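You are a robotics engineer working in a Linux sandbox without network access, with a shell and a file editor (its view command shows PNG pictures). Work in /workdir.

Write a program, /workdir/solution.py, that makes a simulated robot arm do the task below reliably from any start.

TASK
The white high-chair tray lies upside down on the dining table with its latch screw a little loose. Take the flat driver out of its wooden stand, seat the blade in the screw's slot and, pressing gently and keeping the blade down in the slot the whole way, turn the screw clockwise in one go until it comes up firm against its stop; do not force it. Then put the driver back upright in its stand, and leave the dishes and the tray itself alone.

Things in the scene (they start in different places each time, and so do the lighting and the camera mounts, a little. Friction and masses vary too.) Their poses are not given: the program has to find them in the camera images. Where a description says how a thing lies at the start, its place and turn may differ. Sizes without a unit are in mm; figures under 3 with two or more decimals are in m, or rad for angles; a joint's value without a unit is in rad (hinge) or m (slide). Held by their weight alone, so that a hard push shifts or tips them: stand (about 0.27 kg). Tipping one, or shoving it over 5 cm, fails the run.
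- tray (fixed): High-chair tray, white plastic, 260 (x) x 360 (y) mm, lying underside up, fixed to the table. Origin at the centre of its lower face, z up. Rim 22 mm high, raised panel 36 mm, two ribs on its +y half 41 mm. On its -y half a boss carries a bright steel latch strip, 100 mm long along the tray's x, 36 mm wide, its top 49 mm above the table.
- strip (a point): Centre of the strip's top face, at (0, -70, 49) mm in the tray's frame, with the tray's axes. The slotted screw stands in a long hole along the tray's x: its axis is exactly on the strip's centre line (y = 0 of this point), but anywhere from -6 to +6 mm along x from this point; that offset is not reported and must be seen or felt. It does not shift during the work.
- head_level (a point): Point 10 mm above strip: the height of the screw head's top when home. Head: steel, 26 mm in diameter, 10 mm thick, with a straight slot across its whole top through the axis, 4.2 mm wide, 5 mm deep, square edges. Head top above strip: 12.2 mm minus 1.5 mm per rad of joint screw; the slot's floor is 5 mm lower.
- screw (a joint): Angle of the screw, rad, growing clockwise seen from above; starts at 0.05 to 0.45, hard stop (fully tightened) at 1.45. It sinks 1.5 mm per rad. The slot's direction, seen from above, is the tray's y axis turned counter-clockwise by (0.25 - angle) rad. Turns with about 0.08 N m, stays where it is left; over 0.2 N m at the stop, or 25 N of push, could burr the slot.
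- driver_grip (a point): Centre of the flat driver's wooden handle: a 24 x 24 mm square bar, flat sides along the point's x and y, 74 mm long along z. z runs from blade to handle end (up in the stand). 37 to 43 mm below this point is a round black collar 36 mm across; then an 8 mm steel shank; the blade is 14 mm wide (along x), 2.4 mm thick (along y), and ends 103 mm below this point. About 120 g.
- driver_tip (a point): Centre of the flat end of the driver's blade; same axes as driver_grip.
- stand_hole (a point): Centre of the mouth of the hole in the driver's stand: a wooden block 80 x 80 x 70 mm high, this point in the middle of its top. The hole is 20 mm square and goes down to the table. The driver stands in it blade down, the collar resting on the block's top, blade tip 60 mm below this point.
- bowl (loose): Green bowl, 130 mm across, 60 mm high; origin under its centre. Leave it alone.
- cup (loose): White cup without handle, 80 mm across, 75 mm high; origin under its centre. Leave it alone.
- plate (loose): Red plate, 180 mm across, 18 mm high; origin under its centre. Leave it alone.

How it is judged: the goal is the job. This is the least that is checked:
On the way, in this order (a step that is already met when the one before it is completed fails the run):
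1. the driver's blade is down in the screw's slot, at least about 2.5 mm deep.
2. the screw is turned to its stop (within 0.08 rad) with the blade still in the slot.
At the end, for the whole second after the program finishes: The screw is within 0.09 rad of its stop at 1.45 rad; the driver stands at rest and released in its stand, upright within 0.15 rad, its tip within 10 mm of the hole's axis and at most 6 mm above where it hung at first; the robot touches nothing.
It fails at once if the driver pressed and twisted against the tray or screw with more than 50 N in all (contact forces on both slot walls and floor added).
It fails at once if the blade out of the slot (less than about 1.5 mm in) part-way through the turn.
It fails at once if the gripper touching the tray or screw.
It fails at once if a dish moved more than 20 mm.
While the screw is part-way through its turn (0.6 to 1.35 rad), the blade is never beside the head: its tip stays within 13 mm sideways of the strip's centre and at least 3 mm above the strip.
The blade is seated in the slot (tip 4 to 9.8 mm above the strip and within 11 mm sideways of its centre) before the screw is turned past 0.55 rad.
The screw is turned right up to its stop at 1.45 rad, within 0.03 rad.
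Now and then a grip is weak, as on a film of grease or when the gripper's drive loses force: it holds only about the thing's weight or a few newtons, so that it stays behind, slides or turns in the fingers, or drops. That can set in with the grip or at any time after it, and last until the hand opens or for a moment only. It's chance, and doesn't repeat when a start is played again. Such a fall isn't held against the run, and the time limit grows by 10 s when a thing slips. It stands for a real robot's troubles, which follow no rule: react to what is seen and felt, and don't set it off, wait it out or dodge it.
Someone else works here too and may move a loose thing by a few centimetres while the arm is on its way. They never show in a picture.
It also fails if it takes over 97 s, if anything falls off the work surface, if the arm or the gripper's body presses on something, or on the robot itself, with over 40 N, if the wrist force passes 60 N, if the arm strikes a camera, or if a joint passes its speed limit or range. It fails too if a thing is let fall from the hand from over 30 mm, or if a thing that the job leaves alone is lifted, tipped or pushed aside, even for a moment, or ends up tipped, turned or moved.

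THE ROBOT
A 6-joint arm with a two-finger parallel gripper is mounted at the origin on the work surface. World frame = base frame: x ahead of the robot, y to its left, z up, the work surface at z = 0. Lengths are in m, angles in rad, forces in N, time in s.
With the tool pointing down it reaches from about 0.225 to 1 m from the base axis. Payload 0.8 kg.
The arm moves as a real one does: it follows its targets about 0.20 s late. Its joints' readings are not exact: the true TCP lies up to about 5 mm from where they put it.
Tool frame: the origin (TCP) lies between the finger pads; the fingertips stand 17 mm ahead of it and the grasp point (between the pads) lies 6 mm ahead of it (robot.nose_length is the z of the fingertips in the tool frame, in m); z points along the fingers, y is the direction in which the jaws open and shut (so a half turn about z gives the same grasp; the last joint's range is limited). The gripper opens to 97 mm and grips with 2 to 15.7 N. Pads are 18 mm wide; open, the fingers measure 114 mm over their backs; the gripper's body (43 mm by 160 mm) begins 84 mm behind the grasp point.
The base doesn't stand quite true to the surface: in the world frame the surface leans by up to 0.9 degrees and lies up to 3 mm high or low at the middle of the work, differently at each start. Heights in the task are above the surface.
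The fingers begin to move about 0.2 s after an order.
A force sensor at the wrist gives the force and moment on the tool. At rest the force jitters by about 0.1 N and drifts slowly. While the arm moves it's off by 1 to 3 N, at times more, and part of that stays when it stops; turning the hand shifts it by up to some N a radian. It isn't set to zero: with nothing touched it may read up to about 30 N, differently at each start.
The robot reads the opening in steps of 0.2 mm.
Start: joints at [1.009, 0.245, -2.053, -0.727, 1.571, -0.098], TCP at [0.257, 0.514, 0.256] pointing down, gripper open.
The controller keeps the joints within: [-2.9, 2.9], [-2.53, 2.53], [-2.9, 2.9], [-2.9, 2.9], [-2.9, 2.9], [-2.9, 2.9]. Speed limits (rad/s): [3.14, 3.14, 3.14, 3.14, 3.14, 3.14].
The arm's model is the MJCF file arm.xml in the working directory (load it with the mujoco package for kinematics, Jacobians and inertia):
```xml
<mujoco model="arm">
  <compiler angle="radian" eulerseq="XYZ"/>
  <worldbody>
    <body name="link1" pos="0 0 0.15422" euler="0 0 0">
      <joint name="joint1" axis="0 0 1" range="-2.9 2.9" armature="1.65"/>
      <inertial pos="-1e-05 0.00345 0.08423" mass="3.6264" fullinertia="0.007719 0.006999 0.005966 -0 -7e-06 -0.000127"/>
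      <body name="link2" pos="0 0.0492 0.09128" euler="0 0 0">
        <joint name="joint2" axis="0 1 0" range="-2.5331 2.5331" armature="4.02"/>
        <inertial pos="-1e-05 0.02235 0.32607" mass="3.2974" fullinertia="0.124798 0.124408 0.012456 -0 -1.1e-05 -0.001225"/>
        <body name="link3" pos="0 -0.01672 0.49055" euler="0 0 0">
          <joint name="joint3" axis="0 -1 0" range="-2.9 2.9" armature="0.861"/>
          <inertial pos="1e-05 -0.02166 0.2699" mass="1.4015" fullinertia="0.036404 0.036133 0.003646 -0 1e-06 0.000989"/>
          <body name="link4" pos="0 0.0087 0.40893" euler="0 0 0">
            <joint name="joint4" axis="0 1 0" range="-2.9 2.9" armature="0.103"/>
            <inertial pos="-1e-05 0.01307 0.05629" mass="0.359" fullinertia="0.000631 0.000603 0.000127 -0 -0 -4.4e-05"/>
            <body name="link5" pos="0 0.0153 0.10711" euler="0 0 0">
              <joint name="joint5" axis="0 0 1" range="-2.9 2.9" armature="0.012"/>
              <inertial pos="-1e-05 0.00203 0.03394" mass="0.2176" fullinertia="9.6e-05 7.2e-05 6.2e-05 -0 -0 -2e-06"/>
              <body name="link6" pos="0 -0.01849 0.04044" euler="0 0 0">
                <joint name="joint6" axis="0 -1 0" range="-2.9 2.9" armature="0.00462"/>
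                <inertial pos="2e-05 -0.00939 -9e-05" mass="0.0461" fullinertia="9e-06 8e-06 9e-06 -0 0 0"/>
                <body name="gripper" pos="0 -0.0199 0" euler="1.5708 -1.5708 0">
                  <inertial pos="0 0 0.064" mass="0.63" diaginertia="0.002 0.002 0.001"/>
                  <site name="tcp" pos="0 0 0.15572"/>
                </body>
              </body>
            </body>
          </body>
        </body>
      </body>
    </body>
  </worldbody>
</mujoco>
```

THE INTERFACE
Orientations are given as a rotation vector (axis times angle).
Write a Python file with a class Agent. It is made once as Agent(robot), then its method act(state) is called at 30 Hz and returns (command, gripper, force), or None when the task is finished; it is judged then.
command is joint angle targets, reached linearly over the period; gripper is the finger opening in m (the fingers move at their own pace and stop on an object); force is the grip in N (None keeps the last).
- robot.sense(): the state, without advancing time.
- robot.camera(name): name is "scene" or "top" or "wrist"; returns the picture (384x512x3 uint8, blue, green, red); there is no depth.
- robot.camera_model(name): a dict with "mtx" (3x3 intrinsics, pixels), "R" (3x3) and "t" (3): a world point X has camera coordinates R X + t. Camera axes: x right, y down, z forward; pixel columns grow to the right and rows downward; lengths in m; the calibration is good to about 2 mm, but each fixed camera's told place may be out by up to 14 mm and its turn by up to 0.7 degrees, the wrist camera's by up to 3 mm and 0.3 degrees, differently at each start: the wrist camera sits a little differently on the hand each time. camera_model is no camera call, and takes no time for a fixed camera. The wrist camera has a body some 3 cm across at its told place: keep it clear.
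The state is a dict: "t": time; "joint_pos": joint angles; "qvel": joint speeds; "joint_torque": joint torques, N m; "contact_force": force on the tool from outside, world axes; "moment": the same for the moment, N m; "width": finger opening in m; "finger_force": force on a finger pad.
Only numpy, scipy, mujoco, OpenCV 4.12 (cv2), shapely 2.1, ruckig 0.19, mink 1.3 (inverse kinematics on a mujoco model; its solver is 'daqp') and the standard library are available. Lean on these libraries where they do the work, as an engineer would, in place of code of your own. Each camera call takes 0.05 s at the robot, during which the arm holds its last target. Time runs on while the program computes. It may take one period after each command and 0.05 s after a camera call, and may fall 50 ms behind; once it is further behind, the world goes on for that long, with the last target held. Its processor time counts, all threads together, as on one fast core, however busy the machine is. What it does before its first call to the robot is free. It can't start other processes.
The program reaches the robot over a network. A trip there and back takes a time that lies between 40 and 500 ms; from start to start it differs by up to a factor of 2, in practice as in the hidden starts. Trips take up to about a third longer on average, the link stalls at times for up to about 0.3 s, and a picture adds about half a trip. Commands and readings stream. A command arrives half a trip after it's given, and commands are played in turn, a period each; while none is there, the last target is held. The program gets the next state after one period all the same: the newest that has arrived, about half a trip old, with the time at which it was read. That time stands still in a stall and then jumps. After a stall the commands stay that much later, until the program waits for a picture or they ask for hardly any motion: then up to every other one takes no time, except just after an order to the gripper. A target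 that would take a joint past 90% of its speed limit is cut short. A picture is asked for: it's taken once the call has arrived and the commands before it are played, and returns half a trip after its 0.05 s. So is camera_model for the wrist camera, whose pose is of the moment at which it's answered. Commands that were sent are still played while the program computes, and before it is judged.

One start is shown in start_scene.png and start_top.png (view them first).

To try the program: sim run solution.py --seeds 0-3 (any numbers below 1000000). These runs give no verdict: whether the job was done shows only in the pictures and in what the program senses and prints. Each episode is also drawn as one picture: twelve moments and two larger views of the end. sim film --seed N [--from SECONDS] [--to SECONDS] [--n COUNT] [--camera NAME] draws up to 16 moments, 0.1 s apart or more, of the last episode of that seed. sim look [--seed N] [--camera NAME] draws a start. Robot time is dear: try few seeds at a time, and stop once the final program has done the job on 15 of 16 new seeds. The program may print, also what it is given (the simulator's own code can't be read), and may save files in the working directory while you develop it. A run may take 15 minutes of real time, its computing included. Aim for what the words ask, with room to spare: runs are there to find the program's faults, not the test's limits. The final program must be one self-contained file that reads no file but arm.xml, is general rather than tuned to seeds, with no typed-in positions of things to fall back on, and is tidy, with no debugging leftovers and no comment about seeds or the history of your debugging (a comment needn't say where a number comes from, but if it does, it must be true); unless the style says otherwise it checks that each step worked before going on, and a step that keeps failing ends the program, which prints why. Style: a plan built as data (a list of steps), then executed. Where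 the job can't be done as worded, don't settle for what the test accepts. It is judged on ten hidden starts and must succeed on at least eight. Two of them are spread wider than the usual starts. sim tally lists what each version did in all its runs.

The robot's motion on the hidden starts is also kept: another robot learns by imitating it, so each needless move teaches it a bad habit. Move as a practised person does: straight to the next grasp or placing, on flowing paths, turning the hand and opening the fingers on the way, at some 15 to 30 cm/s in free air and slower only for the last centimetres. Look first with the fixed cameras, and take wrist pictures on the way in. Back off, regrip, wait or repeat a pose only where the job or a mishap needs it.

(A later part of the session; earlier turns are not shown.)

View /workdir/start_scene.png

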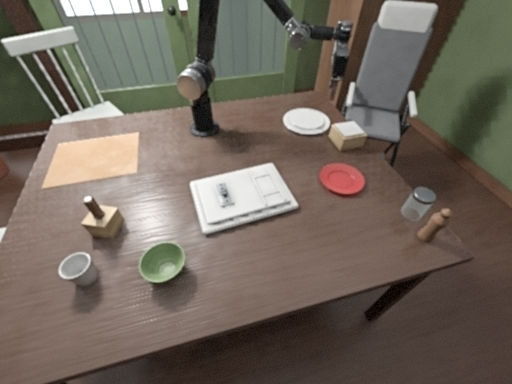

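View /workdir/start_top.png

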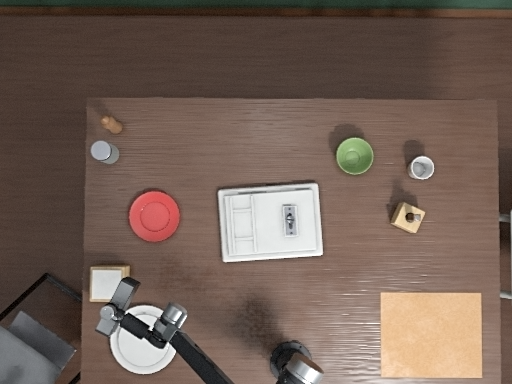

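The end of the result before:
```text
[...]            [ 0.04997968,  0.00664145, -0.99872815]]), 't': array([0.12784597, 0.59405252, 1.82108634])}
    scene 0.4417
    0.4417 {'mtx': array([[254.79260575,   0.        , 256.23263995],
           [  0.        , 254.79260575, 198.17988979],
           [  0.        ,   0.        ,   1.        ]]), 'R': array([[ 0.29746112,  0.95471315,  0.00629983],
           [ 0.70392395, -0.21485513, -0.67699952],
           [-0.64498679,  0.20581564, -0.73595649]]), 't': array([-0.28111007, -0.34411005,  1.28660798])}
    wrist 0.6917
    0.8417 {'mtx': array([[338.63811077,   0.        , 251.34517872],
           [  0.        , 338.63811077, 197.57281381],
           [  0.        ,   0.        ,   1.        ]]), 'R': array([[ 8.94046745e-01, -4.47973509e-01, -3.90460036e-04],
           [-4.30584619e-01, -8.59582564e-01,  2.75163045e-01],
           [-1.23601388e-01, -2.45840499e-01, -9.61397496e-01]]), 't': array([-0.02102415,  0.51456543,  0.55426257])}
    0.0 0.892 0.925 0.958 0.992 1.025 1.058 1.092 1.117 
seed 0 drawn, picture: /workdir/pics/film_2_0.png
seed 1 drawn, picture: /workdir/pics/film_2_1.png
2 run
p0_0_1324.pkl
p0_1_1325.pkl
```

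```bash
cd /workdir; cat > dev/a0.py <<'E'
import pickle,glob,mujoco,numpy as np
np.set_printoptions(precision=4,suppress=True)
m=mujoco.MjModel.from_xml_path('arm.xml');d=mujoco.MjData(m)
for f in sorted(glob.glob('data/p0*')):
    D=pickle.load(open(f,'rb'))
    d.qpos[:]=D['st']['joint_pos'];mujoco.mj_kinematics(m,d)
    p=d.site_xpos[0];R=d.site_xmat[0].reshape(3,3)
    print(p,R)
    w=D['wrist_m'];c=-w['R'].T@w['t']
    print('cam in tool',R.T@(c-p),'\n',R.T@w['R'].T)
    for k in('top_m','scene_m'): print(-D[k]['R'].T@D[k]['t'])
E
python dev/a0.py
```

View /workdir/pics/film_2_0.png

```text
[0.257  0.5138 0.2547] [[ 0.4473  0.8944 -0.0011]
 [ 0.8944 -0.4473 -0.0017]
 [-0.002  -0.0002 -1.    ]]
cam in tool [ 0.0724  0.0216 -0.1367] 
 [[-0.0007 -0.9619 -0.2732]
 [ 1.     -0.0007 -0.0004]
 [ 0.0002 -0.2732  0.9619]]
[0.5096 0.0732 1.8361]
[ 1.1407 -0.0583  0.7699]
[0.257  0.5138 0.2547] [[ 0.4473  0.8944 -0.0011]
 [ 0.8944 -0.4473 -0.0017]
 [-0.002  -0.0002 -1.    ]]
cam in tool [ 0.0724  0.0217 -0.1367] 
 [[-0.0007 -0.962  -0.2732]
 [ 1.     -0.0006 -0.0004]
 [ 0.0002 -0.2732  0.962 ]]
[0.5047 0.1036 1.8494]
[ 1.1557 -0.0704  0.7157]
```

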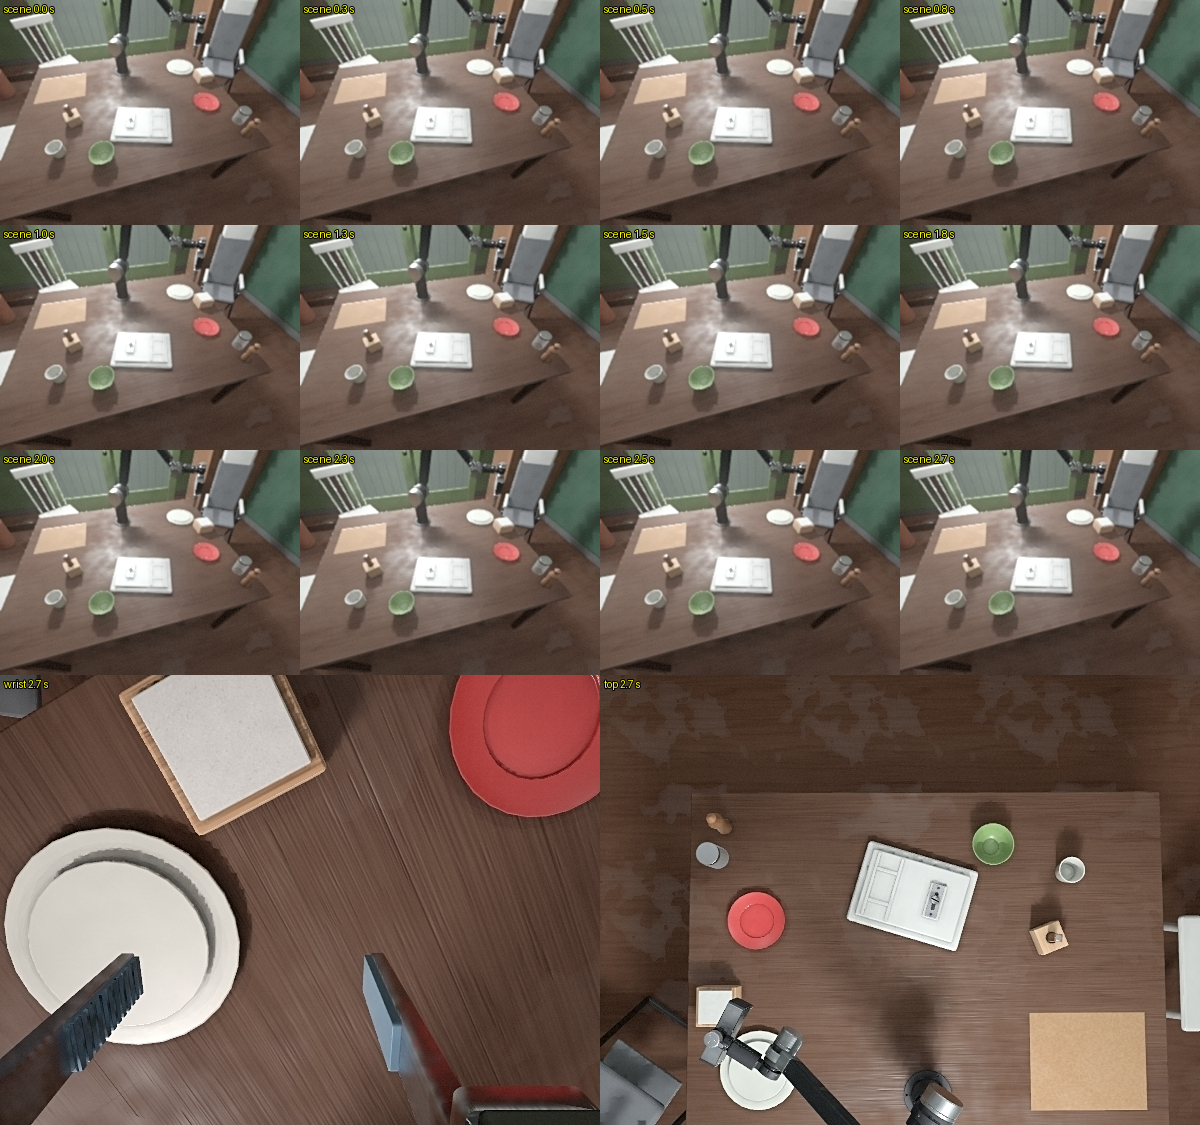

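```bash
cd /workdir; python -c "
import cv2,numpy as np
I=[cv2.imread(f'pics/look_{i}.png') for i in range(1,9)]
S=[(390,229),(367,240),(371,209),(372,237),(355,211),(385,257)]
T=[(290,196),(230,184),(283,196),(265,218),(247,208),(273,209)]
def cr(im,p,r=24): return cv2.resize(im[p[1]-r:p[1]+r,p[0]-r:p[0]+r],(256,256),interpolation=cv2.INTER_CUBIC)
cv2.imwrite('m.png',np.vstack([np.hstack([cr(I[i],S[i]) for i in range(6)]),np.hstack([cr(I[i],T[i]) for i in range(6)])]))
"
```

View /workdir/m.png

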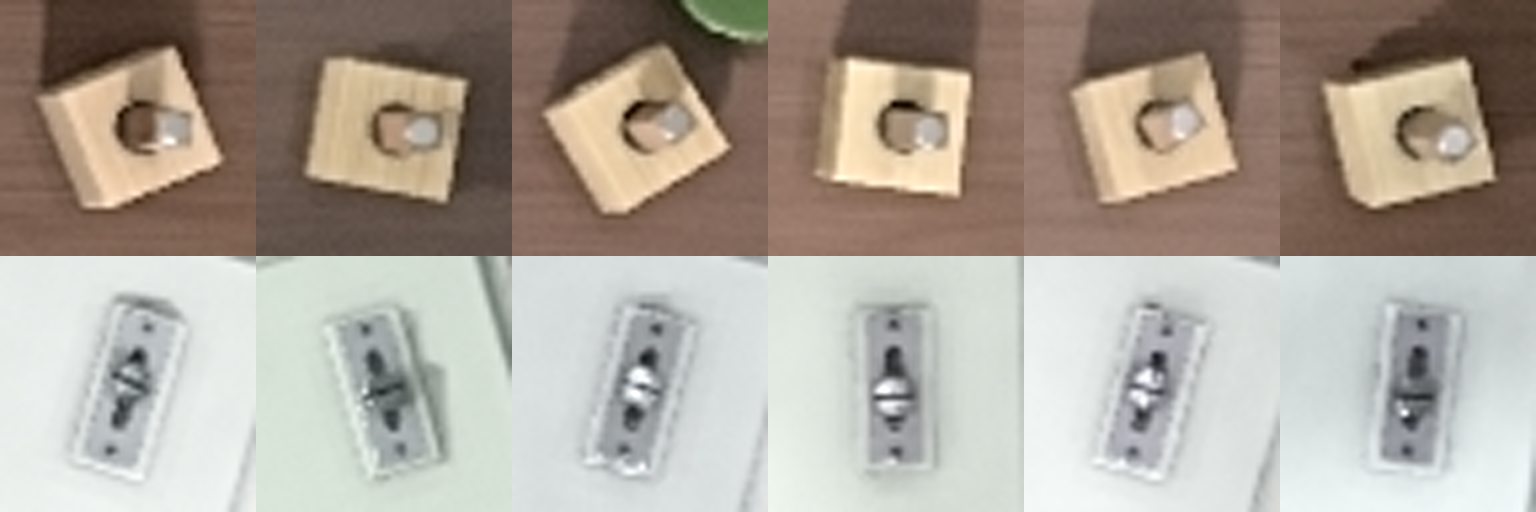

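```bash
cd /workdir; cat > dev/base.py <<'E'
import cv2, mink, mujoco, ruckig
import numpy as np
from scipy.spatial.transform import Rotation as Rot
DT=1/30
def rz(a): return Rot.from_rotvec([0,0,a]).as_matrix()
def down(yaw): return rz(yaw)@np.diag([1.,-1,-1])
class Arm:
    def __init__(s):
        s.model=mujoco.MjModel.from_xml_path('arm.xml'); s.data=mujoco.MjData(s.model)
        s.cfg=mink.Configuration(s.model); s.task=mink.FrameTask('tcp','site',1.0,0.3)
    def fk(s,q):
        s.data.qpos[:]=q; mujoco.mj_kinematics(s.model,s.data)
        return s.data.site_xpos[0].copy(), s.data.site_xmat[0].reshape(3,3).copy()
    def ik(s,p,R,q):
        s.cfg.update(q); s.task.set_target(mink.SE3.from_rotation_and_translation(mink.SO3.from_matrix(R),p))
        for _ in range(20):
            if np.abs(s.task.compute_error(s.cfg)).max()<1e-5: break
            s.cfg.integrate_inplace(mink.solve_ik(s.cfg,[s.task],1.0,'daqp',1e-8),1.0)
        return s.cfg.q.copy()
def profile(L,v,a,j):
    i=ruckig.InputParameter(1); i.target_position=[1.]; i.max_velocity=[v/L]; i.max_acceleration=[a/L]; i.max_jerk=[j/L]
    t=ruckig.Trajectory(1); ruckig.Ruckig(1).calculate(i,t); return t
def project(m,X):
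    c=np.asarray(X)@m['R'].T+m['t']; u=c@m['mtx'].T; return u[...,:2]/u[...,2:]
def ortho(img,m,c,z,half,res,yaw=0):
    n=int(round(2*half/res))+1; R=rz(yaw)
    o=np.array([c[0],c[1],z])-half*(R[:,0]+R[:,1])
    H=m['mtx']@np.column_stack([m['R']@R[:,0]*res,m['R']@R[:,1]*res,m['R']@o+m['t']])
    return cv2.warpPerspective(img,H,(n,n),flags=cv2.INTER_LINEAR|cv2.WARP_INVERSE_MAP)
def find_tray(img,m):
    c=np.array([.55,0]);half=.7;res=.003
    o=ortho(img,m,c,.022,half,res); hsv=cv2.cvtColor(o,cv2.COLOR_BGR2HSV)
    mask=((hsv[...,1]<60)&(hsv[...,2]>140)).astype(np.uint8)
    mask=cv2.morphologyEx(mask,cv2.MORPH_CLOSE,np.ones((3,3)))
    best=None
    for k in cv2.findContours(mask,cv2.RETR_EXTERNAL,cv2.CHAIN_APPROX_SIMPLE)[0]:
        (u,v),(w,h),a=cv2.minAreaRect(k)
        if w>h: w,h,a=h,w,a+90
        e=abs(w*res-.26)+abs(h*res-.36)
        if best is None or e<best[0]: best=(e,c-half+np.array([u,v])*res,np.radians(a))
    e,p,a=best; a=(a+np.pi/2)%np.pi-np.pi/2
    return p,a,e
def find_stand(img,m):
    c=np.array([.55,0]);half=.7;res=.003
    o=ortho(img,m,c,.07,half,res); hsv=cv2.cvtColor(o,cv2.COLOR_BGR2HSV)
    wood=((hsv[...,0]>9)&(hsv[...,0]<28)&(hsv[...,1]>55)&(hsv[...,2]>140)).astype(np.float32)
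    best=None
    g=(np.mgrid[-20:21,-20:21]*res)
    for a in np.arange(-45,45,7.5):
        a=np.radians(a); x=g[1]*np.cos(a)+g[0]*np.sin(a); y=-g[1]*np.sin(a)+g[0]*np.cos(a)
        d=np.maximum(abs(x),abs(y)); r=np.hypot(x,y)
        A=(d<.04)&(r>.02);B=(r<.018);C=(d>.043)&(d<.058)
        k=A/A.sum()-.4*B/B.sum()-.6*C/C.sum()
        s=cv2.filter2D(wood,-1,k.astype(np.float32)); _,v,_,l=cv2.minMaxLoc(s)
        if best is None or v>best[0]: best=(v,c-half+np.array(l)*res,a)
    return best[1],best[2],best[0]
E
cat > dev/a1.py <<'E'
import sys;sys.path.insert(0,'dev')
from base import *;import pickle,glob,time
for f in sorted(glob.glob('data/p0*')):
    D=pickle.load(open(f,'rb')); t=time.time()
    print(find_tray(D['top'],D['top_m']),find_stand(D['top'],D['top_m']),time.time()-t)
for i in range(1,7):
    im=cv2.imread(f'pics/look_{i}.png');print(find_tray(im,D['top_m']),find_stand(im,D['top_m']))
A=Arm();q=D['st']['joint_pos'];p,R=A.fk(q);t=time.time()
for i in range(100): p[1]-=.008;q=A.ik(p,R,q)
print((time.time()-t)/100,q)
E
python dev/a1.py
```

```text
(array([0.62141418, 0.04643892]), np.float64(-0.2999470398856623), 0.002731948852539079) (array([ 0.486, -0.373]), np.float64(0.39269908169872414), 0.7667807936668396) 0.16831398010253906
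(array([0.61456581, 0.29044934]), np.float64(0.26916747236328753), 0.001615386962890597) (array([ 0.432, -0.262]), np.float64(-0.1308996938995747), 0.6390162706375122) 0.16509723663330078
(array([0.60733374, 0.07547345]), np.float64(-0.3058789648977047), 0.0068049240112305065) (array([ 0.468, -0.346]), np.float64(0.39269908169872414), 0.7550130486488342)
(array([0.61456581, 0.29044934]), np.float64(0.26916747236328753), 0.001615386962890597) (array([ 0.432, -0.262]), np.float64(-0.2617993877991494), 0.6342233419418335)
(array([0.60557391, 0.10136566]), np.float64(-0.28255486691273646), 0.00018593597412108753) (array([ 0.54 , -0.277]), np.float64(0.5235987755982988), 0.6445627212524414)
(array([0.51063052, 0.16940866]), np.float64(0.009258994476824434), 0.0004401473999023353) (array([ 0.444, -0.28 ]), np.float64(-0.1308996938995747), 0.47599294781684875)
(array([0.56452982, 0.22988968]), np.float64(-0.2885874594139839), 0.001133522033691381) (array([ 0.537, -0.223]), np.float64(0.2617993877991494), 0.5495477914810181)
(array([0.55223282, 0.13681277]), np.float64(-0.1370662434036536), 0.004296356201171914) (array([ 0.369, -0.325]), np.float64(0.1308996938995747), 0.5699159502983093)
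0.0003731799125671387 [-0.98552904 -0.12683001 -2.46324737 -0.76644133  1.5689296  -2.09253414]
```

```bash
cd /workdir; cat > dev/ex1.py <<'E'
import pickle,os,time
class Agent:
    def __init__(s,r):
        s.r=r;s.arm=Arm();s.g=s.run();s.log=[];s.pics=[];s.w=.097;s.f=15.
    def act(s,st):
        s.st=st
        try: next(s.g)
        except StopIteration:
            pickle.dump(dict(log=s.log,pics=s.pics),open(f'/workdir/data/ex1_{s.tag}.pkl','wb'));return None
        s.log.append((st,s.q.copy()));return s.q,s.w,s.f
    def move(s,p,yaw,v=.28):
        p=np.array(p);p0,y0=s.p,s.yaw;L=max(np.linalg.norm(p-p0),abs(yaw-y0)*.2,1e-4)
        T=profile(L,v,.7,4)
        for t in np.arange(DT,T.duration+DT,DT):
            a=T.at_time(min(t,T.duration))[0][0];s.p=p0+a*(p-p0);s.yaw=y0+a*(yaw-y0)
            s.q=s.arm.ik(s.p,down(s.yaw),s.q);yield
    def wait(s,T):
        for _ in range(int(T/DT)):yield
    def pic(s,name,cam='wrist'):
        t0=s.r.sense()['t'];im=s.r.camera(cam);st=s.r.sense();m=s.r.camera_model(cam)
        s.pics.append(dict(name=name,img=im,m=m,st=st,q=s.q.copy(),t0=t0,st2=s.r.sense()));return im,m
    def run(s):
        s.q=s.st['joint_pos'].copy();s.p,R=s.arm.fk(s.q);s.yaw=np.arctan2(R[1,0],R[0,0])
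        im,m=s.pic('top','top');s.pic('scene','scene')
        tp,ta,_=find_tray(im,m);sp,sa,_=find_stand(im,m);s.tag='%d'%(tp[1]*1000)
        print(tp,ta,sp,sa)
        c=tp+rz(ta)[:2,:2]@[0,-.07]
        for z,y in((.24,ta+1.57),(.16,ta+1.57),(.16,ta+.4)):
            yield from s.move([*c,z],y);yield from s.wait(.5);s.pic('screw')
        yield from s.move([*c,.26],y)
        for z,y in((.26,sa),(.19,sa),(.19,sa+1.57)):
            yield from s.move([*sp,z],y);s.pic('stand0');yield from s.wait(.5);s.pic('stand')
E
cat dev/base.py dev/ex1.py > run.py; sim run run.py --seeds 0-1; cat > dev/show.py <<'E'
import sys,pickle,cv2,numpy as np
D=pickle.load(open(sys.argv[1],'rb'));P=[p for p in D['pics'] if p['name'] not in('top','scene','stand0')]
I=[cv2.putText(p['img'].copy(),p['name']+' %.1f'%p['st']['t'],(5,15),0,.5,(0,255,255)) for p in P]
while len(I)%3:I.append(I[0]*0)
cv2.imwrite(sys.argv[2],np.vstack([np.hstack(I[i:i+3]) for i in range(0,len(I),3)]))
E
ls data; i=0; for f in data/ex1*; do python dev/show.py $f m$i.png; i=$((i+1)); done
```

View /workdir/m0.png

View /workdir/m1.png

```text
seed 0: ran (19.91 s, 0.14 s of it while the program computed)
  peaks (forces smoothed over 0.04 s; joint_speed as a share of its limit): {'wrist_N': 0.83, 'joint_speed': 0.44}
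  printed:
    [0.62141418 0.04643892] -0.2999470398856623 [ 0.486 -0.373] 0.39269908169872414
seed 1: ran (19.24 s, 0.08 s of it while the program computed)
  peaks (forces smoothed over 0.04 s; joint_speed as a share of its limit): {'wrist_N': 0.89, 'joint_speed': 0.44}
  printed:
    [0.61456581 0.29044934] 0.26916747236328753 [ 0.432 -0.262] -0.1308996938995747
seed 0 drawn, picture: /workdir/pics/film_4_0.png
seed 1 drawn, picture: /workdir/pics/film_4_1.png
2 run
ex1_290.pkl
ex1_46.pkl
p0_0_1324.pkl
p0_1_1325.pkl
```

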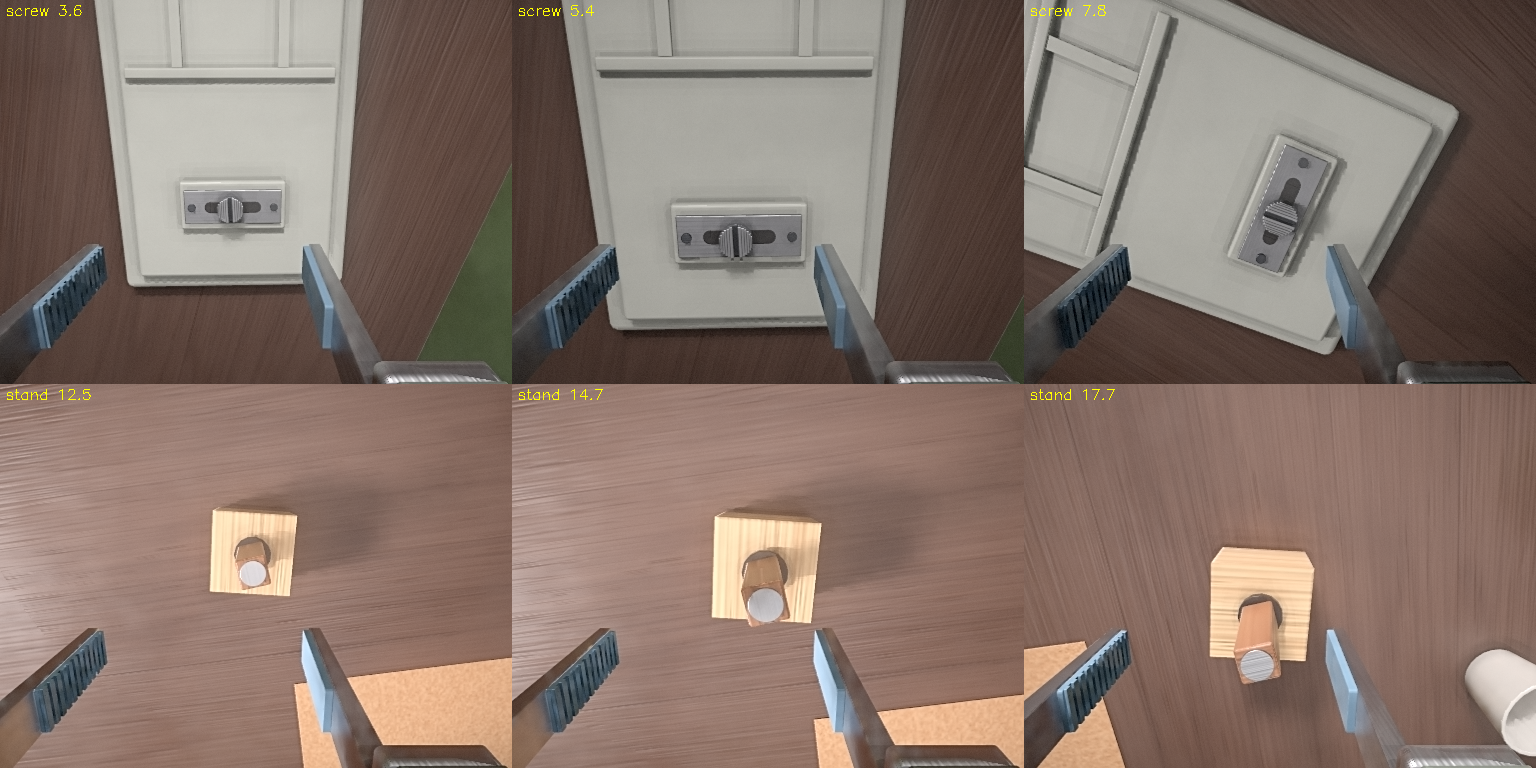

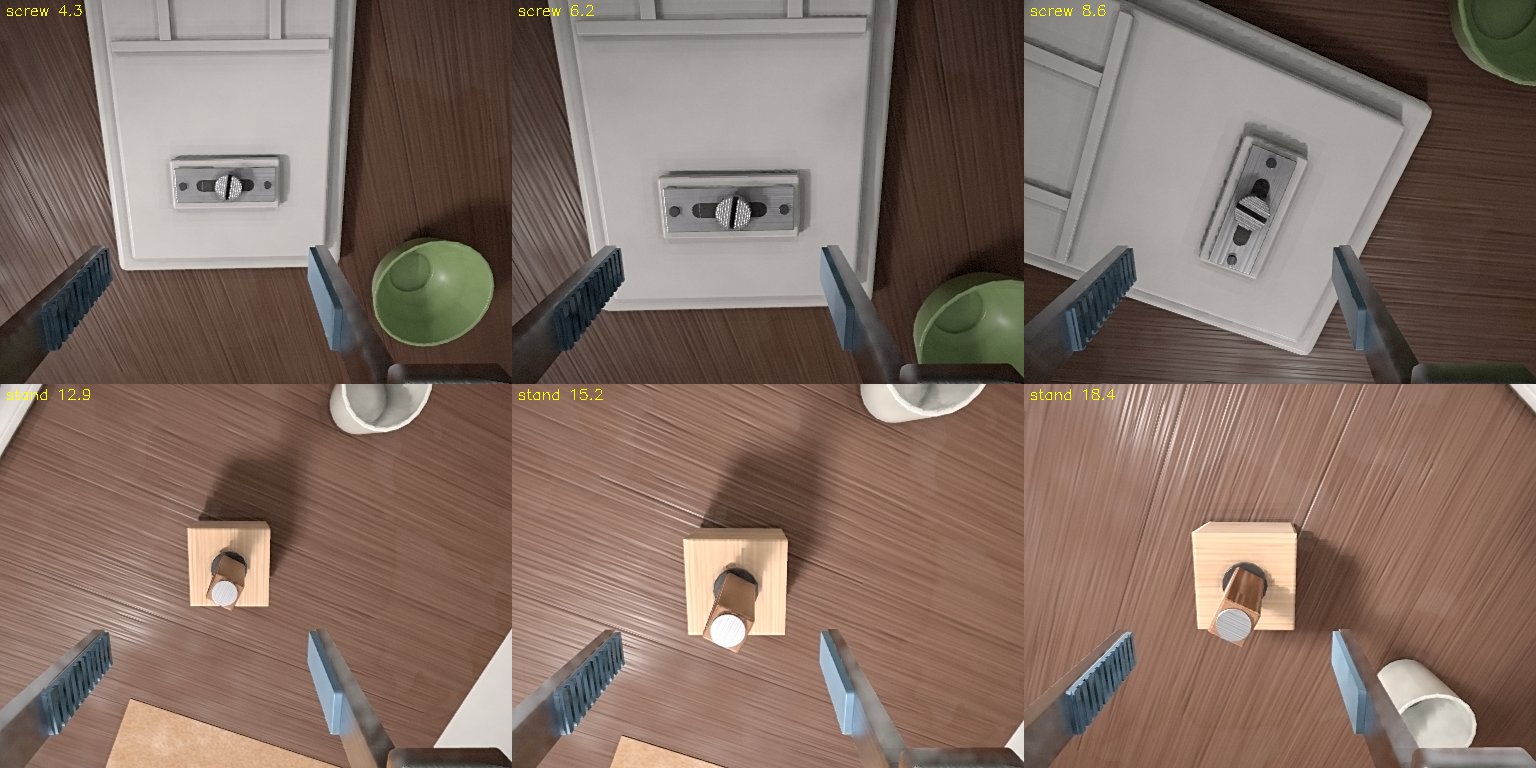

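```bash
cd /workdir; python -c "
import cv2,numpy as np
A=cv2.imread('m0.png');B=cv2.imread('m1.png')
def cr(im,p,r=64): return cv2.resize(im[p[1]-r:p[1]+r,p[0]-r:p[0]+r],(512,512),interpolation=cv2.INTER_CUBIC)
cv2.imwrite('m.png',np.vstack([np.hstack([cr(A,(737,240),70),cr(A,(1280,210),70),cr(B,(732,210),70)]),np.hstack([cr(A,(765,572),70),cr(A,(1260,617),72),cr(B,(735,590),70)])]))
"
cat > dev/a2.py <<'E'
import sys;sys.path.insert(0,'dev')
from base import *;import pickle,glob,time
np.set_printoptions(precision=4,suppress=True,linewidth=170)
A=Arm()
for f in sorted(glob.glob('data/ex1*')):
    D=pickle.load(open(f,'rb'))
    for p in D['pics'][2:]:
        w=p['m'];c=-w['R'].T@w['t'];P,R=A.fk(p['st']['joint_pos']);P2,R2=A.fk(p['q'])
        print(p['name'],np.array([p['t0'],p['st']['t'],p['st2']['t']]),R.T@(c-P),R2.T@(c-P2),(P-P2)*1e3,p['st']['contact_force'],p['st']['moment'])
    L=D['log']
    for st,q in L[75:135:2]:
        print(round(st['t'],3),A.fk(q)[0],(A.fk(st['joint_pos'])[0]-A.fk(q)[0])*1e3,st['contact_force'],st['moment'])
E
python dev/a2.py
```

View /workdir/m.png

```text
screw [3.3167 3.5917 3.725 ] [ 0.0723  0.0217 -0.1366] [ 0.0725  0.0216 -0.1367] [-0.1339  0.1682  0.1061] [  4.45   -13.5228  -7.6957] [-0.1931 -0.021  -0.0763]
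screw [5.1167 5.4083 5.55  ] [ 0.0724  0.0216 -0.1365] [ 0.0724  0.0217 -0.1368] [0.088  0.0051 0.2213] [  4.3615 -13.8987  -7.498 ] [-0.1963 -0.0116 -0.0841]
screw [7.5    7.7667 7.9083] [ 0.0724  0.0217 -0.1367] [ 0.0724  0.0216 -0.1367] [-0.0061 -0.0057  0.0097] [  0.8762 -17.215   -7.4625] [-0.1298  0.1072 -0.2696]
stand0 [11.35   11.625  11.7583] [ 0.0731  0.0234 -0.1359] [ 0.0717  0.0206 -0.1372] [-0.84    2.7217  1.169 ] [ -2.5865 -16.8896  -7.7043] [-0.0355  0.1312 -0.2761]
stand [12.2667 12.5333 12.675 ] [ 0.0724  0.0217 -0.1367] [ 0.0724  0.0217 -0.1367] [-0.014   0.0185 -0.0143] [ -2.4507 -16.6964  -7.6914] [-0.0235  0.1316 -0.263 ]
stand0 [13.5167 13.7917 13.9333] [ 0.0718  0.0213 -0.1353] [ 0.0731  0.022  -0.1381] [ 1.286  -0.9828  2.6815] [ -2.0973 -16.5736  -7.9715] [-0.0293  0.1294 -0.2563]
stand [14.4333 14.6917 14.8333] [ 0.0724  0.0216 -0.1367] [ 0.0724  0.0217 -0.1367] [ 0.0125 -0.0122  0.017 ] [ -2.372  -16.7361  -7.7726] [-0.0246  0.1327 -0.2722]
stand0 [16.525  16.8417 16.975 ] [ 0.0726  0.021  -0.1367] [ 0.0723  0.0219 -0.1367] [-0.0024 -0.0013  0.0114] [  3.9032 -15.4733  -7.7908] [-0.1976  0.0309 -0.1647]
stand [17.4833 17.7417 17.875 ] [ 0.0724  0.0216 -0.1367] [ 0.0724  0.0216 -0.1367] [0.0074 0.009  0.    ] [  3.8551 -15.2253  -7.5542] [-0.1888  0.0266 -0.1555]
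3.025 [0.6332 0.223  0.24  ] [-4.4445  3.2423  4.0555] [  4.7939 -14.4094  -7.323 ] [-0.2168 -0.031  -0.0821]
3.092 [0.6332 0.223  0.24  ] [-2.4894  1.7553  3.0349] [  4.3794 -13.6276  -7.8628] [-0.2065 -0.0298 -0.0838]
3.158 [0.6332 0.223  0.24  ] [-1.4946  1.0503  2.1042] [  4.683  -13.9244  -7.6553] [-0.1956 -0.0192 -0.0917]
3.208 [0.6332 0.223  0.24  ] [-1.097   0.7675  1.5205] [  4.8556 -13.772   -8.1802] [-0.1938 -0.0131 -0.0767]
3.283 [0.6332 0.223  0.24  ] [-0.7254  0.5636  0.9107] [  4.5319 -13.5413  -7.6332] [-0.1972 -0.0226 -0.0807]
3.758 [0.6332 0.223  0.2398] [-0.0371  0.0595  0.24  ] [  4.3602 -13.7799  -7.7591] [-0.1991 -0.0163 -0.0826]
3.825 [0.6332 0.223  0.2384] [-0.017   0.0282  1.6258] [  4.4359 -13.5987  -7.715 ] [-0.1897 -0.02   -0.0745]
3.883 [0.6332 0.223  0.2347] [-0.0162  0.0312  5.3361] [  4.6757 -13.6006  -7.5629] [-0.1993 -0.016  -0.082 ]
3.95 [0.6332 0.223  0.2279] [-0.0103  0.0181 12.1383] [  4.4998 -13.6778  -7.5812] [-0.1949 -0.0185 -0.0843]
4.025 [0.6332 0.223  0.2182] [ 0.0087 -0.0051 21.7852] [  4.0404 -13.7441  -7.5442] [-0.1846 -0.0199 -0.0801]
4.092 [0.6332 0.223  0.2067] [ 0.01    0.0041 33.0163] [  4.3579 -13.3776  -7.6116] [-0.1919 -0.0144 -0.0751]
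4.15 [0.6332 0.223  0.1945] [ 0.0801  0.0097 44.3241] [  4.3395 -13.8331  -7.5929] [-0.2034 -0.0021 -0.0828]
4.225 [0.6332 0.223  0.1829] [ 1.8539  0.4907 54.3952] [  4.4354 -13.9889  -7.6613] [-0.1949 -0.0157 -0.0839]
4.283 [0.6332 0.223  0.173 ] [ 3.5164  0.9298 61.2503] [  4.7569 -13.4769  -6.9625] [-0.1881 -0.0417 -0.0736]
4.358 [0.6332 0.223  0.1659] [ 3.5069  0.9207 59.232 ] [  5.3015 -13.871   -6.0209] [-0.1903 -0.0245 -0.0765]
4.425 [0.6332 0.223  0.1618] [ 2.7038  0.7005 52.1175] [  4.3839 -14.5542  -6.6264] [-0.1974 -0.0072 -0.0814]
4.483 [0.6332 0.223  0.1603] [ 2.3358  0.6164 43.4722] [  4.369  -13.4141  -7.2177] [-0.191  -0.0133 -0.0826]
4.558 [0.6332 0.223  0.16  ] [ 2.0558  0.5358 31.57  ] [  4.8522 -13.7753  -7.0553] [-0.2003 -0.0202 -0.0825]
4.625 [0.6332 0.223  0.16  ] [ 1.9748  0.5179 21.9094] [  5.4355 -13.845   -7.5289] [-0.1927 -0.025  -0.0816]
4.675 [0.6332 0.223  0.16  ] [ 1.7792  0.4478 15.5076] [  4.7201 -14.5066  -8.1338] [-0.187  -0.0268 -0.0887]
4.758 [0.6332 0.223  0.16  ] [1.0282 0.2589 7.1682] [  4.8088 -14.1569  -7.8641] [-0.1811 -0.0168 -0.0724]
4.825 [0.6332 0.223  0.16  ] [0.5901 0.14   3.3133] [  4.5807 -13.452   -8.0572] [-0.1851 -0.0184 -0.0663]
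4.892 [0.6332 0.223  0.16  ] [0.4252 0.1199 1.5676] [  4.5116 -13.6109  -7.689 ] [-0.2035 -0.0167 -0.0773]
4.958 [0.6332 0.223  0.16  ] [0.4698 0.1255 1.0929] [  4.1281 -13.911   -7.5241] [-0.1887 -0.0186 -0.0827]
5.025 [0.6332 0.223  0.16  ] [0.4838 0.1385 0.9988] [  4.3724 -13.8204  -7.4335] [-0.1942 -0.0309 -0.0822]
5.075 [0.6332 0.223  0.16  ] [0.447  0.1144 0.9186] [  4.3857 -13.6788  -7.4389] [-0.1984 -0.0164 -0.0846]
5.6 [0.6332 0.223  0.16  ] [0.031  0.0294 0.0736] [  4.3323 -13.6595  -7.4084] [-0.1943 -0.02   -0.0789]
5.667 [0.6332 0.223  0.16  ] [ 0.0145 -0.0035  0.0303] [  4.21   -13.8008  -7.2999] [-0.1959 -0.0087 -0.0804]
5.733 [0.6332 0.223  0.16  ] [ 0.0176 -0.0107  0.0068] [  4.4362 -13.7094  -7.3317] [-0.1866 -0.021  -0.0829]
5.8 [0.6332 0.223  0.16  ] [ 0.0244 -0.0036  0.0135] [  4.3991 -13.6812  -7.3054] [-0.1852 -0.0191 -0.0892]
screw [4.0417 4.35   4.5083] [ 0.0723  0.0217 -0.1367] [ 0.0725  0.0216 -0.1367] [-0.086   0.1504  0.0192] [  7.836   17.708  -29.4715] [ 0.4603 -0.4951 -0.1812]
screw [5.9083 6.2083 6.3667] [ 0.0724  0.0216 -0.1365] [ 0.0724  0.0217 -0.1368] [ 0.1199 -0.0347  0.2368] [  7.8382  17.7547 -29.6275] [ 0.458  -0.4979 -0.188 ]
screw [8.3    8.6083 8.7667] [ 0.0724  0.0217 -0.1367] [ 0.0724  0.0216 -0.1367] [-0.0014  0.0082  0.002 ] [ 13.813   13.5114 -29.2657] [ 0.1934 -0.4177 -0.1075]
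stand0 [11.6333 11.95   12.1083] [ 0.0721  0.0229 -0.135 ] [ 0.0725  0.0208 -0.1376] [-0.0423  1.986   2.3952] [ 13.4978  14.8756 -29.8402] [ 0.2466 -0.4674 -0.1423]
stand [12.6083 12.9167 13.075 ] [ 0.0724  0.0216 -0.1367] [ 0.0724  0.0216 -0.1367] [ 0.0192 -0.0129  0.0112] [ 12.8791  15.3158 -29.5476] [ 0.2566 -0.4628 -0.1319]
stand0 [13.9    14.2167 14.3667] [ 0.0723  0.0214 -0.1361] [ 0.0726  0.022  -0.1377] [ 0.4563 -0.4182  1.6017] [ 12.9553  15.144  -29.5765] [ 0.2573 -0.4593 -0.1323]
stand [14.8667 15.1667 15.3333] [ 0.0724  0.0216 -0.1367] [ 0.0724  0.0217 -0.1367] [-0.0064 -0.0162 -0.0071] [ 12.7738  15.2551 -29.4014] [ 0.2522 -0.4576 -0.1408]
stand0 [17.0333 17.4    17.5583] [ 0.0726  0.021  -0.1367] [ 0.0724  0.0218 -0.1367] [-0.015  -0.0165 -0.0097] [  3.3651  16.2143 -29.4408] [ 0.5985 -0.4113 -0.1543]
stand [18.0583 18.3583 18.5167] [ 0.0724  0.0216 -0.1367] [ 0.0724  0.0216 -0.1367] [-0.0009  0.007   0.0003] [  3.4954  16.2853 -29.5568] [ 0.5942 -0.3959 -0.1491]
3.175 [ 0.5908 -0.005   0.2404] [-58.4555  85.9729   3.6808] [  7.7172  17.5735 -30.2969] [ 0.4558 -0.4886 -0.1793]
3.242 [ 0.5956 -0.0124  0.2402] [-53.1762  77.8502   3.4918] [  8.3749  17.4054 -29.2603] [ 0.4529 -0.4954 -0.1709]
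3.3 [ 0.5987 -0.0173  0.2401] [-47.5052  69.157    3.3165] [  8.2196  17.2534 -29.8104] [ 0.4467 -0.4941 -0.1804]
3.358 [ 0.6002 -0.0197  0.24  ] [-40.4292  58.2761   3.075 ] [  7.998   16.7611 -29.993 ] [ 0.4401 -0.496  -0.1776]
3.433 [ 0.6007 -0.0204  0.24  ] [-30.6193  42.9935   2.6485] [  7.9814  17.6583 -28.6861] [ 0.4427 -0.505  -0.1737]
3.5 [ 0.6007 -0.0204  0.24  ] [-22.6713  30.5831   2.2905] [  8.7053  17.8475 -30.2211] [ 0.4394 -0.5168 -0.1878]
3.575 [ 0.6007 -0.0204  0.24  ] [-15.3874  19.0891   1.8692] [  8.2174  17.045  -29.7255] [ 0.4348 -0.5024 -0.177 ]
3.642 [ 0.6007 -0.0204  0.24  ] [-9.9147 11.4059  1.5556] [  7.5719  17.2263 -30.4091] [ 0.4249 -0.5151 -0.1801]
3.708 [ 0.6007 -0.0204  0.24  ] [-5.842   6.1706  1.1501] [  8.0261  16.9824 -29.6652] [ 0.431  -0.5174 -0.182 ]
3.775 [ 0.6007 -0.0204  0.24  ] [-3.3334  3.1002  0.7285] [  8.0681  17.3419 -29.4011] [ 0.4423 -0.5144 -0.181 ]
3.825 [ 0.6007 -0.0204  0.24  ] [-2.2367  1.8512  0.4625] [  8.0723  17.4665 -29.5233] [ 0.4505 -0.5053 -0.1751]
3.892 [ 0.6007 -0.0204  0.24  ] [-1.4067  1.0497  0.2536] [  7.9467  17.7699 -29.8175] [ 0.4586 -0.5013 -0.1737]
3.967 [ 0.6007 -0.0204  0.24  ] [-0.8827  0.6984  0.1614] [  7.7571  17.7503 -29.7121] [ 0.4598 -0.4956 -0.1812]
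4.042 [ 0.6007 -0.0204  0.24  ] [-0.5721  0.5154  0.1404] [  7.8951  17.9601 -29.4335] [ 0.4525 -0.5004 -0.1701]
4.567 [ 0.6007 -0.0204  0.2393] [-0.0165  0.0292  0.6837] [  7.8912  17.8008 -29.5843] [ 0.4559 -0.4943 -0.1809]
4.633 [ 0.6007 -0.0204  0.2369] [-0.0224  0.008   3.0806] [  7.8627  18.0212 -29.5202] [ 0.4663 -0.4888 -0.1825]
4.7 [ 0.6007 -0.0204  0.2317] [-0.0118  0.0048  8.3191] [  7.7175  18.0376 -29.545 ] [ 0.4607 -0.5008 -0.1743]
4.775 [ 0.6007 -0.0204  0.2233] [-0.0039 -0.0057 16.6394] [  7.7026  17.7263 -29.5265] [ 0.4546 -0.494  -0.1827]
4.842 [ 0.6007 -0.0204  0.2126] [-0.0008 -0.0209 27.3251] [  7.7987  18.0322 -29.3845] [ 0.4655 -0.4913 -0.1805]
4.892 [ 0.6007 -0.0204  0.2006] [ 0.0014  0.0017 39.0703] [  7.9057  17.8285 -29.551 ] [ 0.4681 -0.4988 -0.1717]
4.967 [ 0.6007 -0.0204  0.1886] [ 0.3521 -0.042  50.0934] [  7.8025  17.8618 -29.3954] [ 0.4694 -0.4884 -0.1721]
5.033 [ 0.6007 -0.0204  0.1777] [ 2.1767 -0.261  59.6417] [  7.8924  17.6226 -29.5395] [ 0.4667 -0.4891 -0.184 ]
5.108 [ 0.6007 -0.0204  0.169 ] [ 3.9438 -0.5072 63.9158] [  7.4136  17.5295 -29.1282] [ 0.4561 -0.4966 -0.1679]
5.175 [ 0.6007 -0.0204  0.1635] [ 3.562  -0.4454 61.0543] [  7.5541  16.4792 -29.7293] [ 0.4583 -0.4929 -0.17  ]
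5.242 [ 0.6007 -0.0204  0.1608] [ 2.9637 -0.3776 53.0115] [  8.0924  16.9022 -29.1044] [ 0.4615 -0.4855 -0.1726]
5.308 [ 0.6007 -0.0204  0.16  ] [ 2.7893 -0.3553 42.4352] [  8.1998  17.033  -30.2946] [ 0.4522 -0.5049 -0.1694]
5.367 [ 0.6007 -0.0204  0.16  ] [ 2.6236 -0.3513 32.4428] [  7.8343  17.716  -29.4242] [ 0.4638 -0.4946 -0.1828]
5.442 [ 0.6007 -0.0204  0.16  ] [ 2.356  -0.2969 20.7371] [  7.5013  17.8296 -29.4128] [ 0.4557 -0.4992 -0.1779]
5.5 [ 0.6007 -0.0204  0.16  ] [ 2.0792 -0.2787 13.2366] [  7.3031  17.2968 -29.9324] [ 0.4586 -0.5036 -0.1741]
5.575 [ 0.6007 -0.0204  0.16  ] [ 1.4975 -0.2085  6.4523] [  7.6823  17.8192 -29.736 ] [ 0.4619 -0.5004 -0.1719]
```

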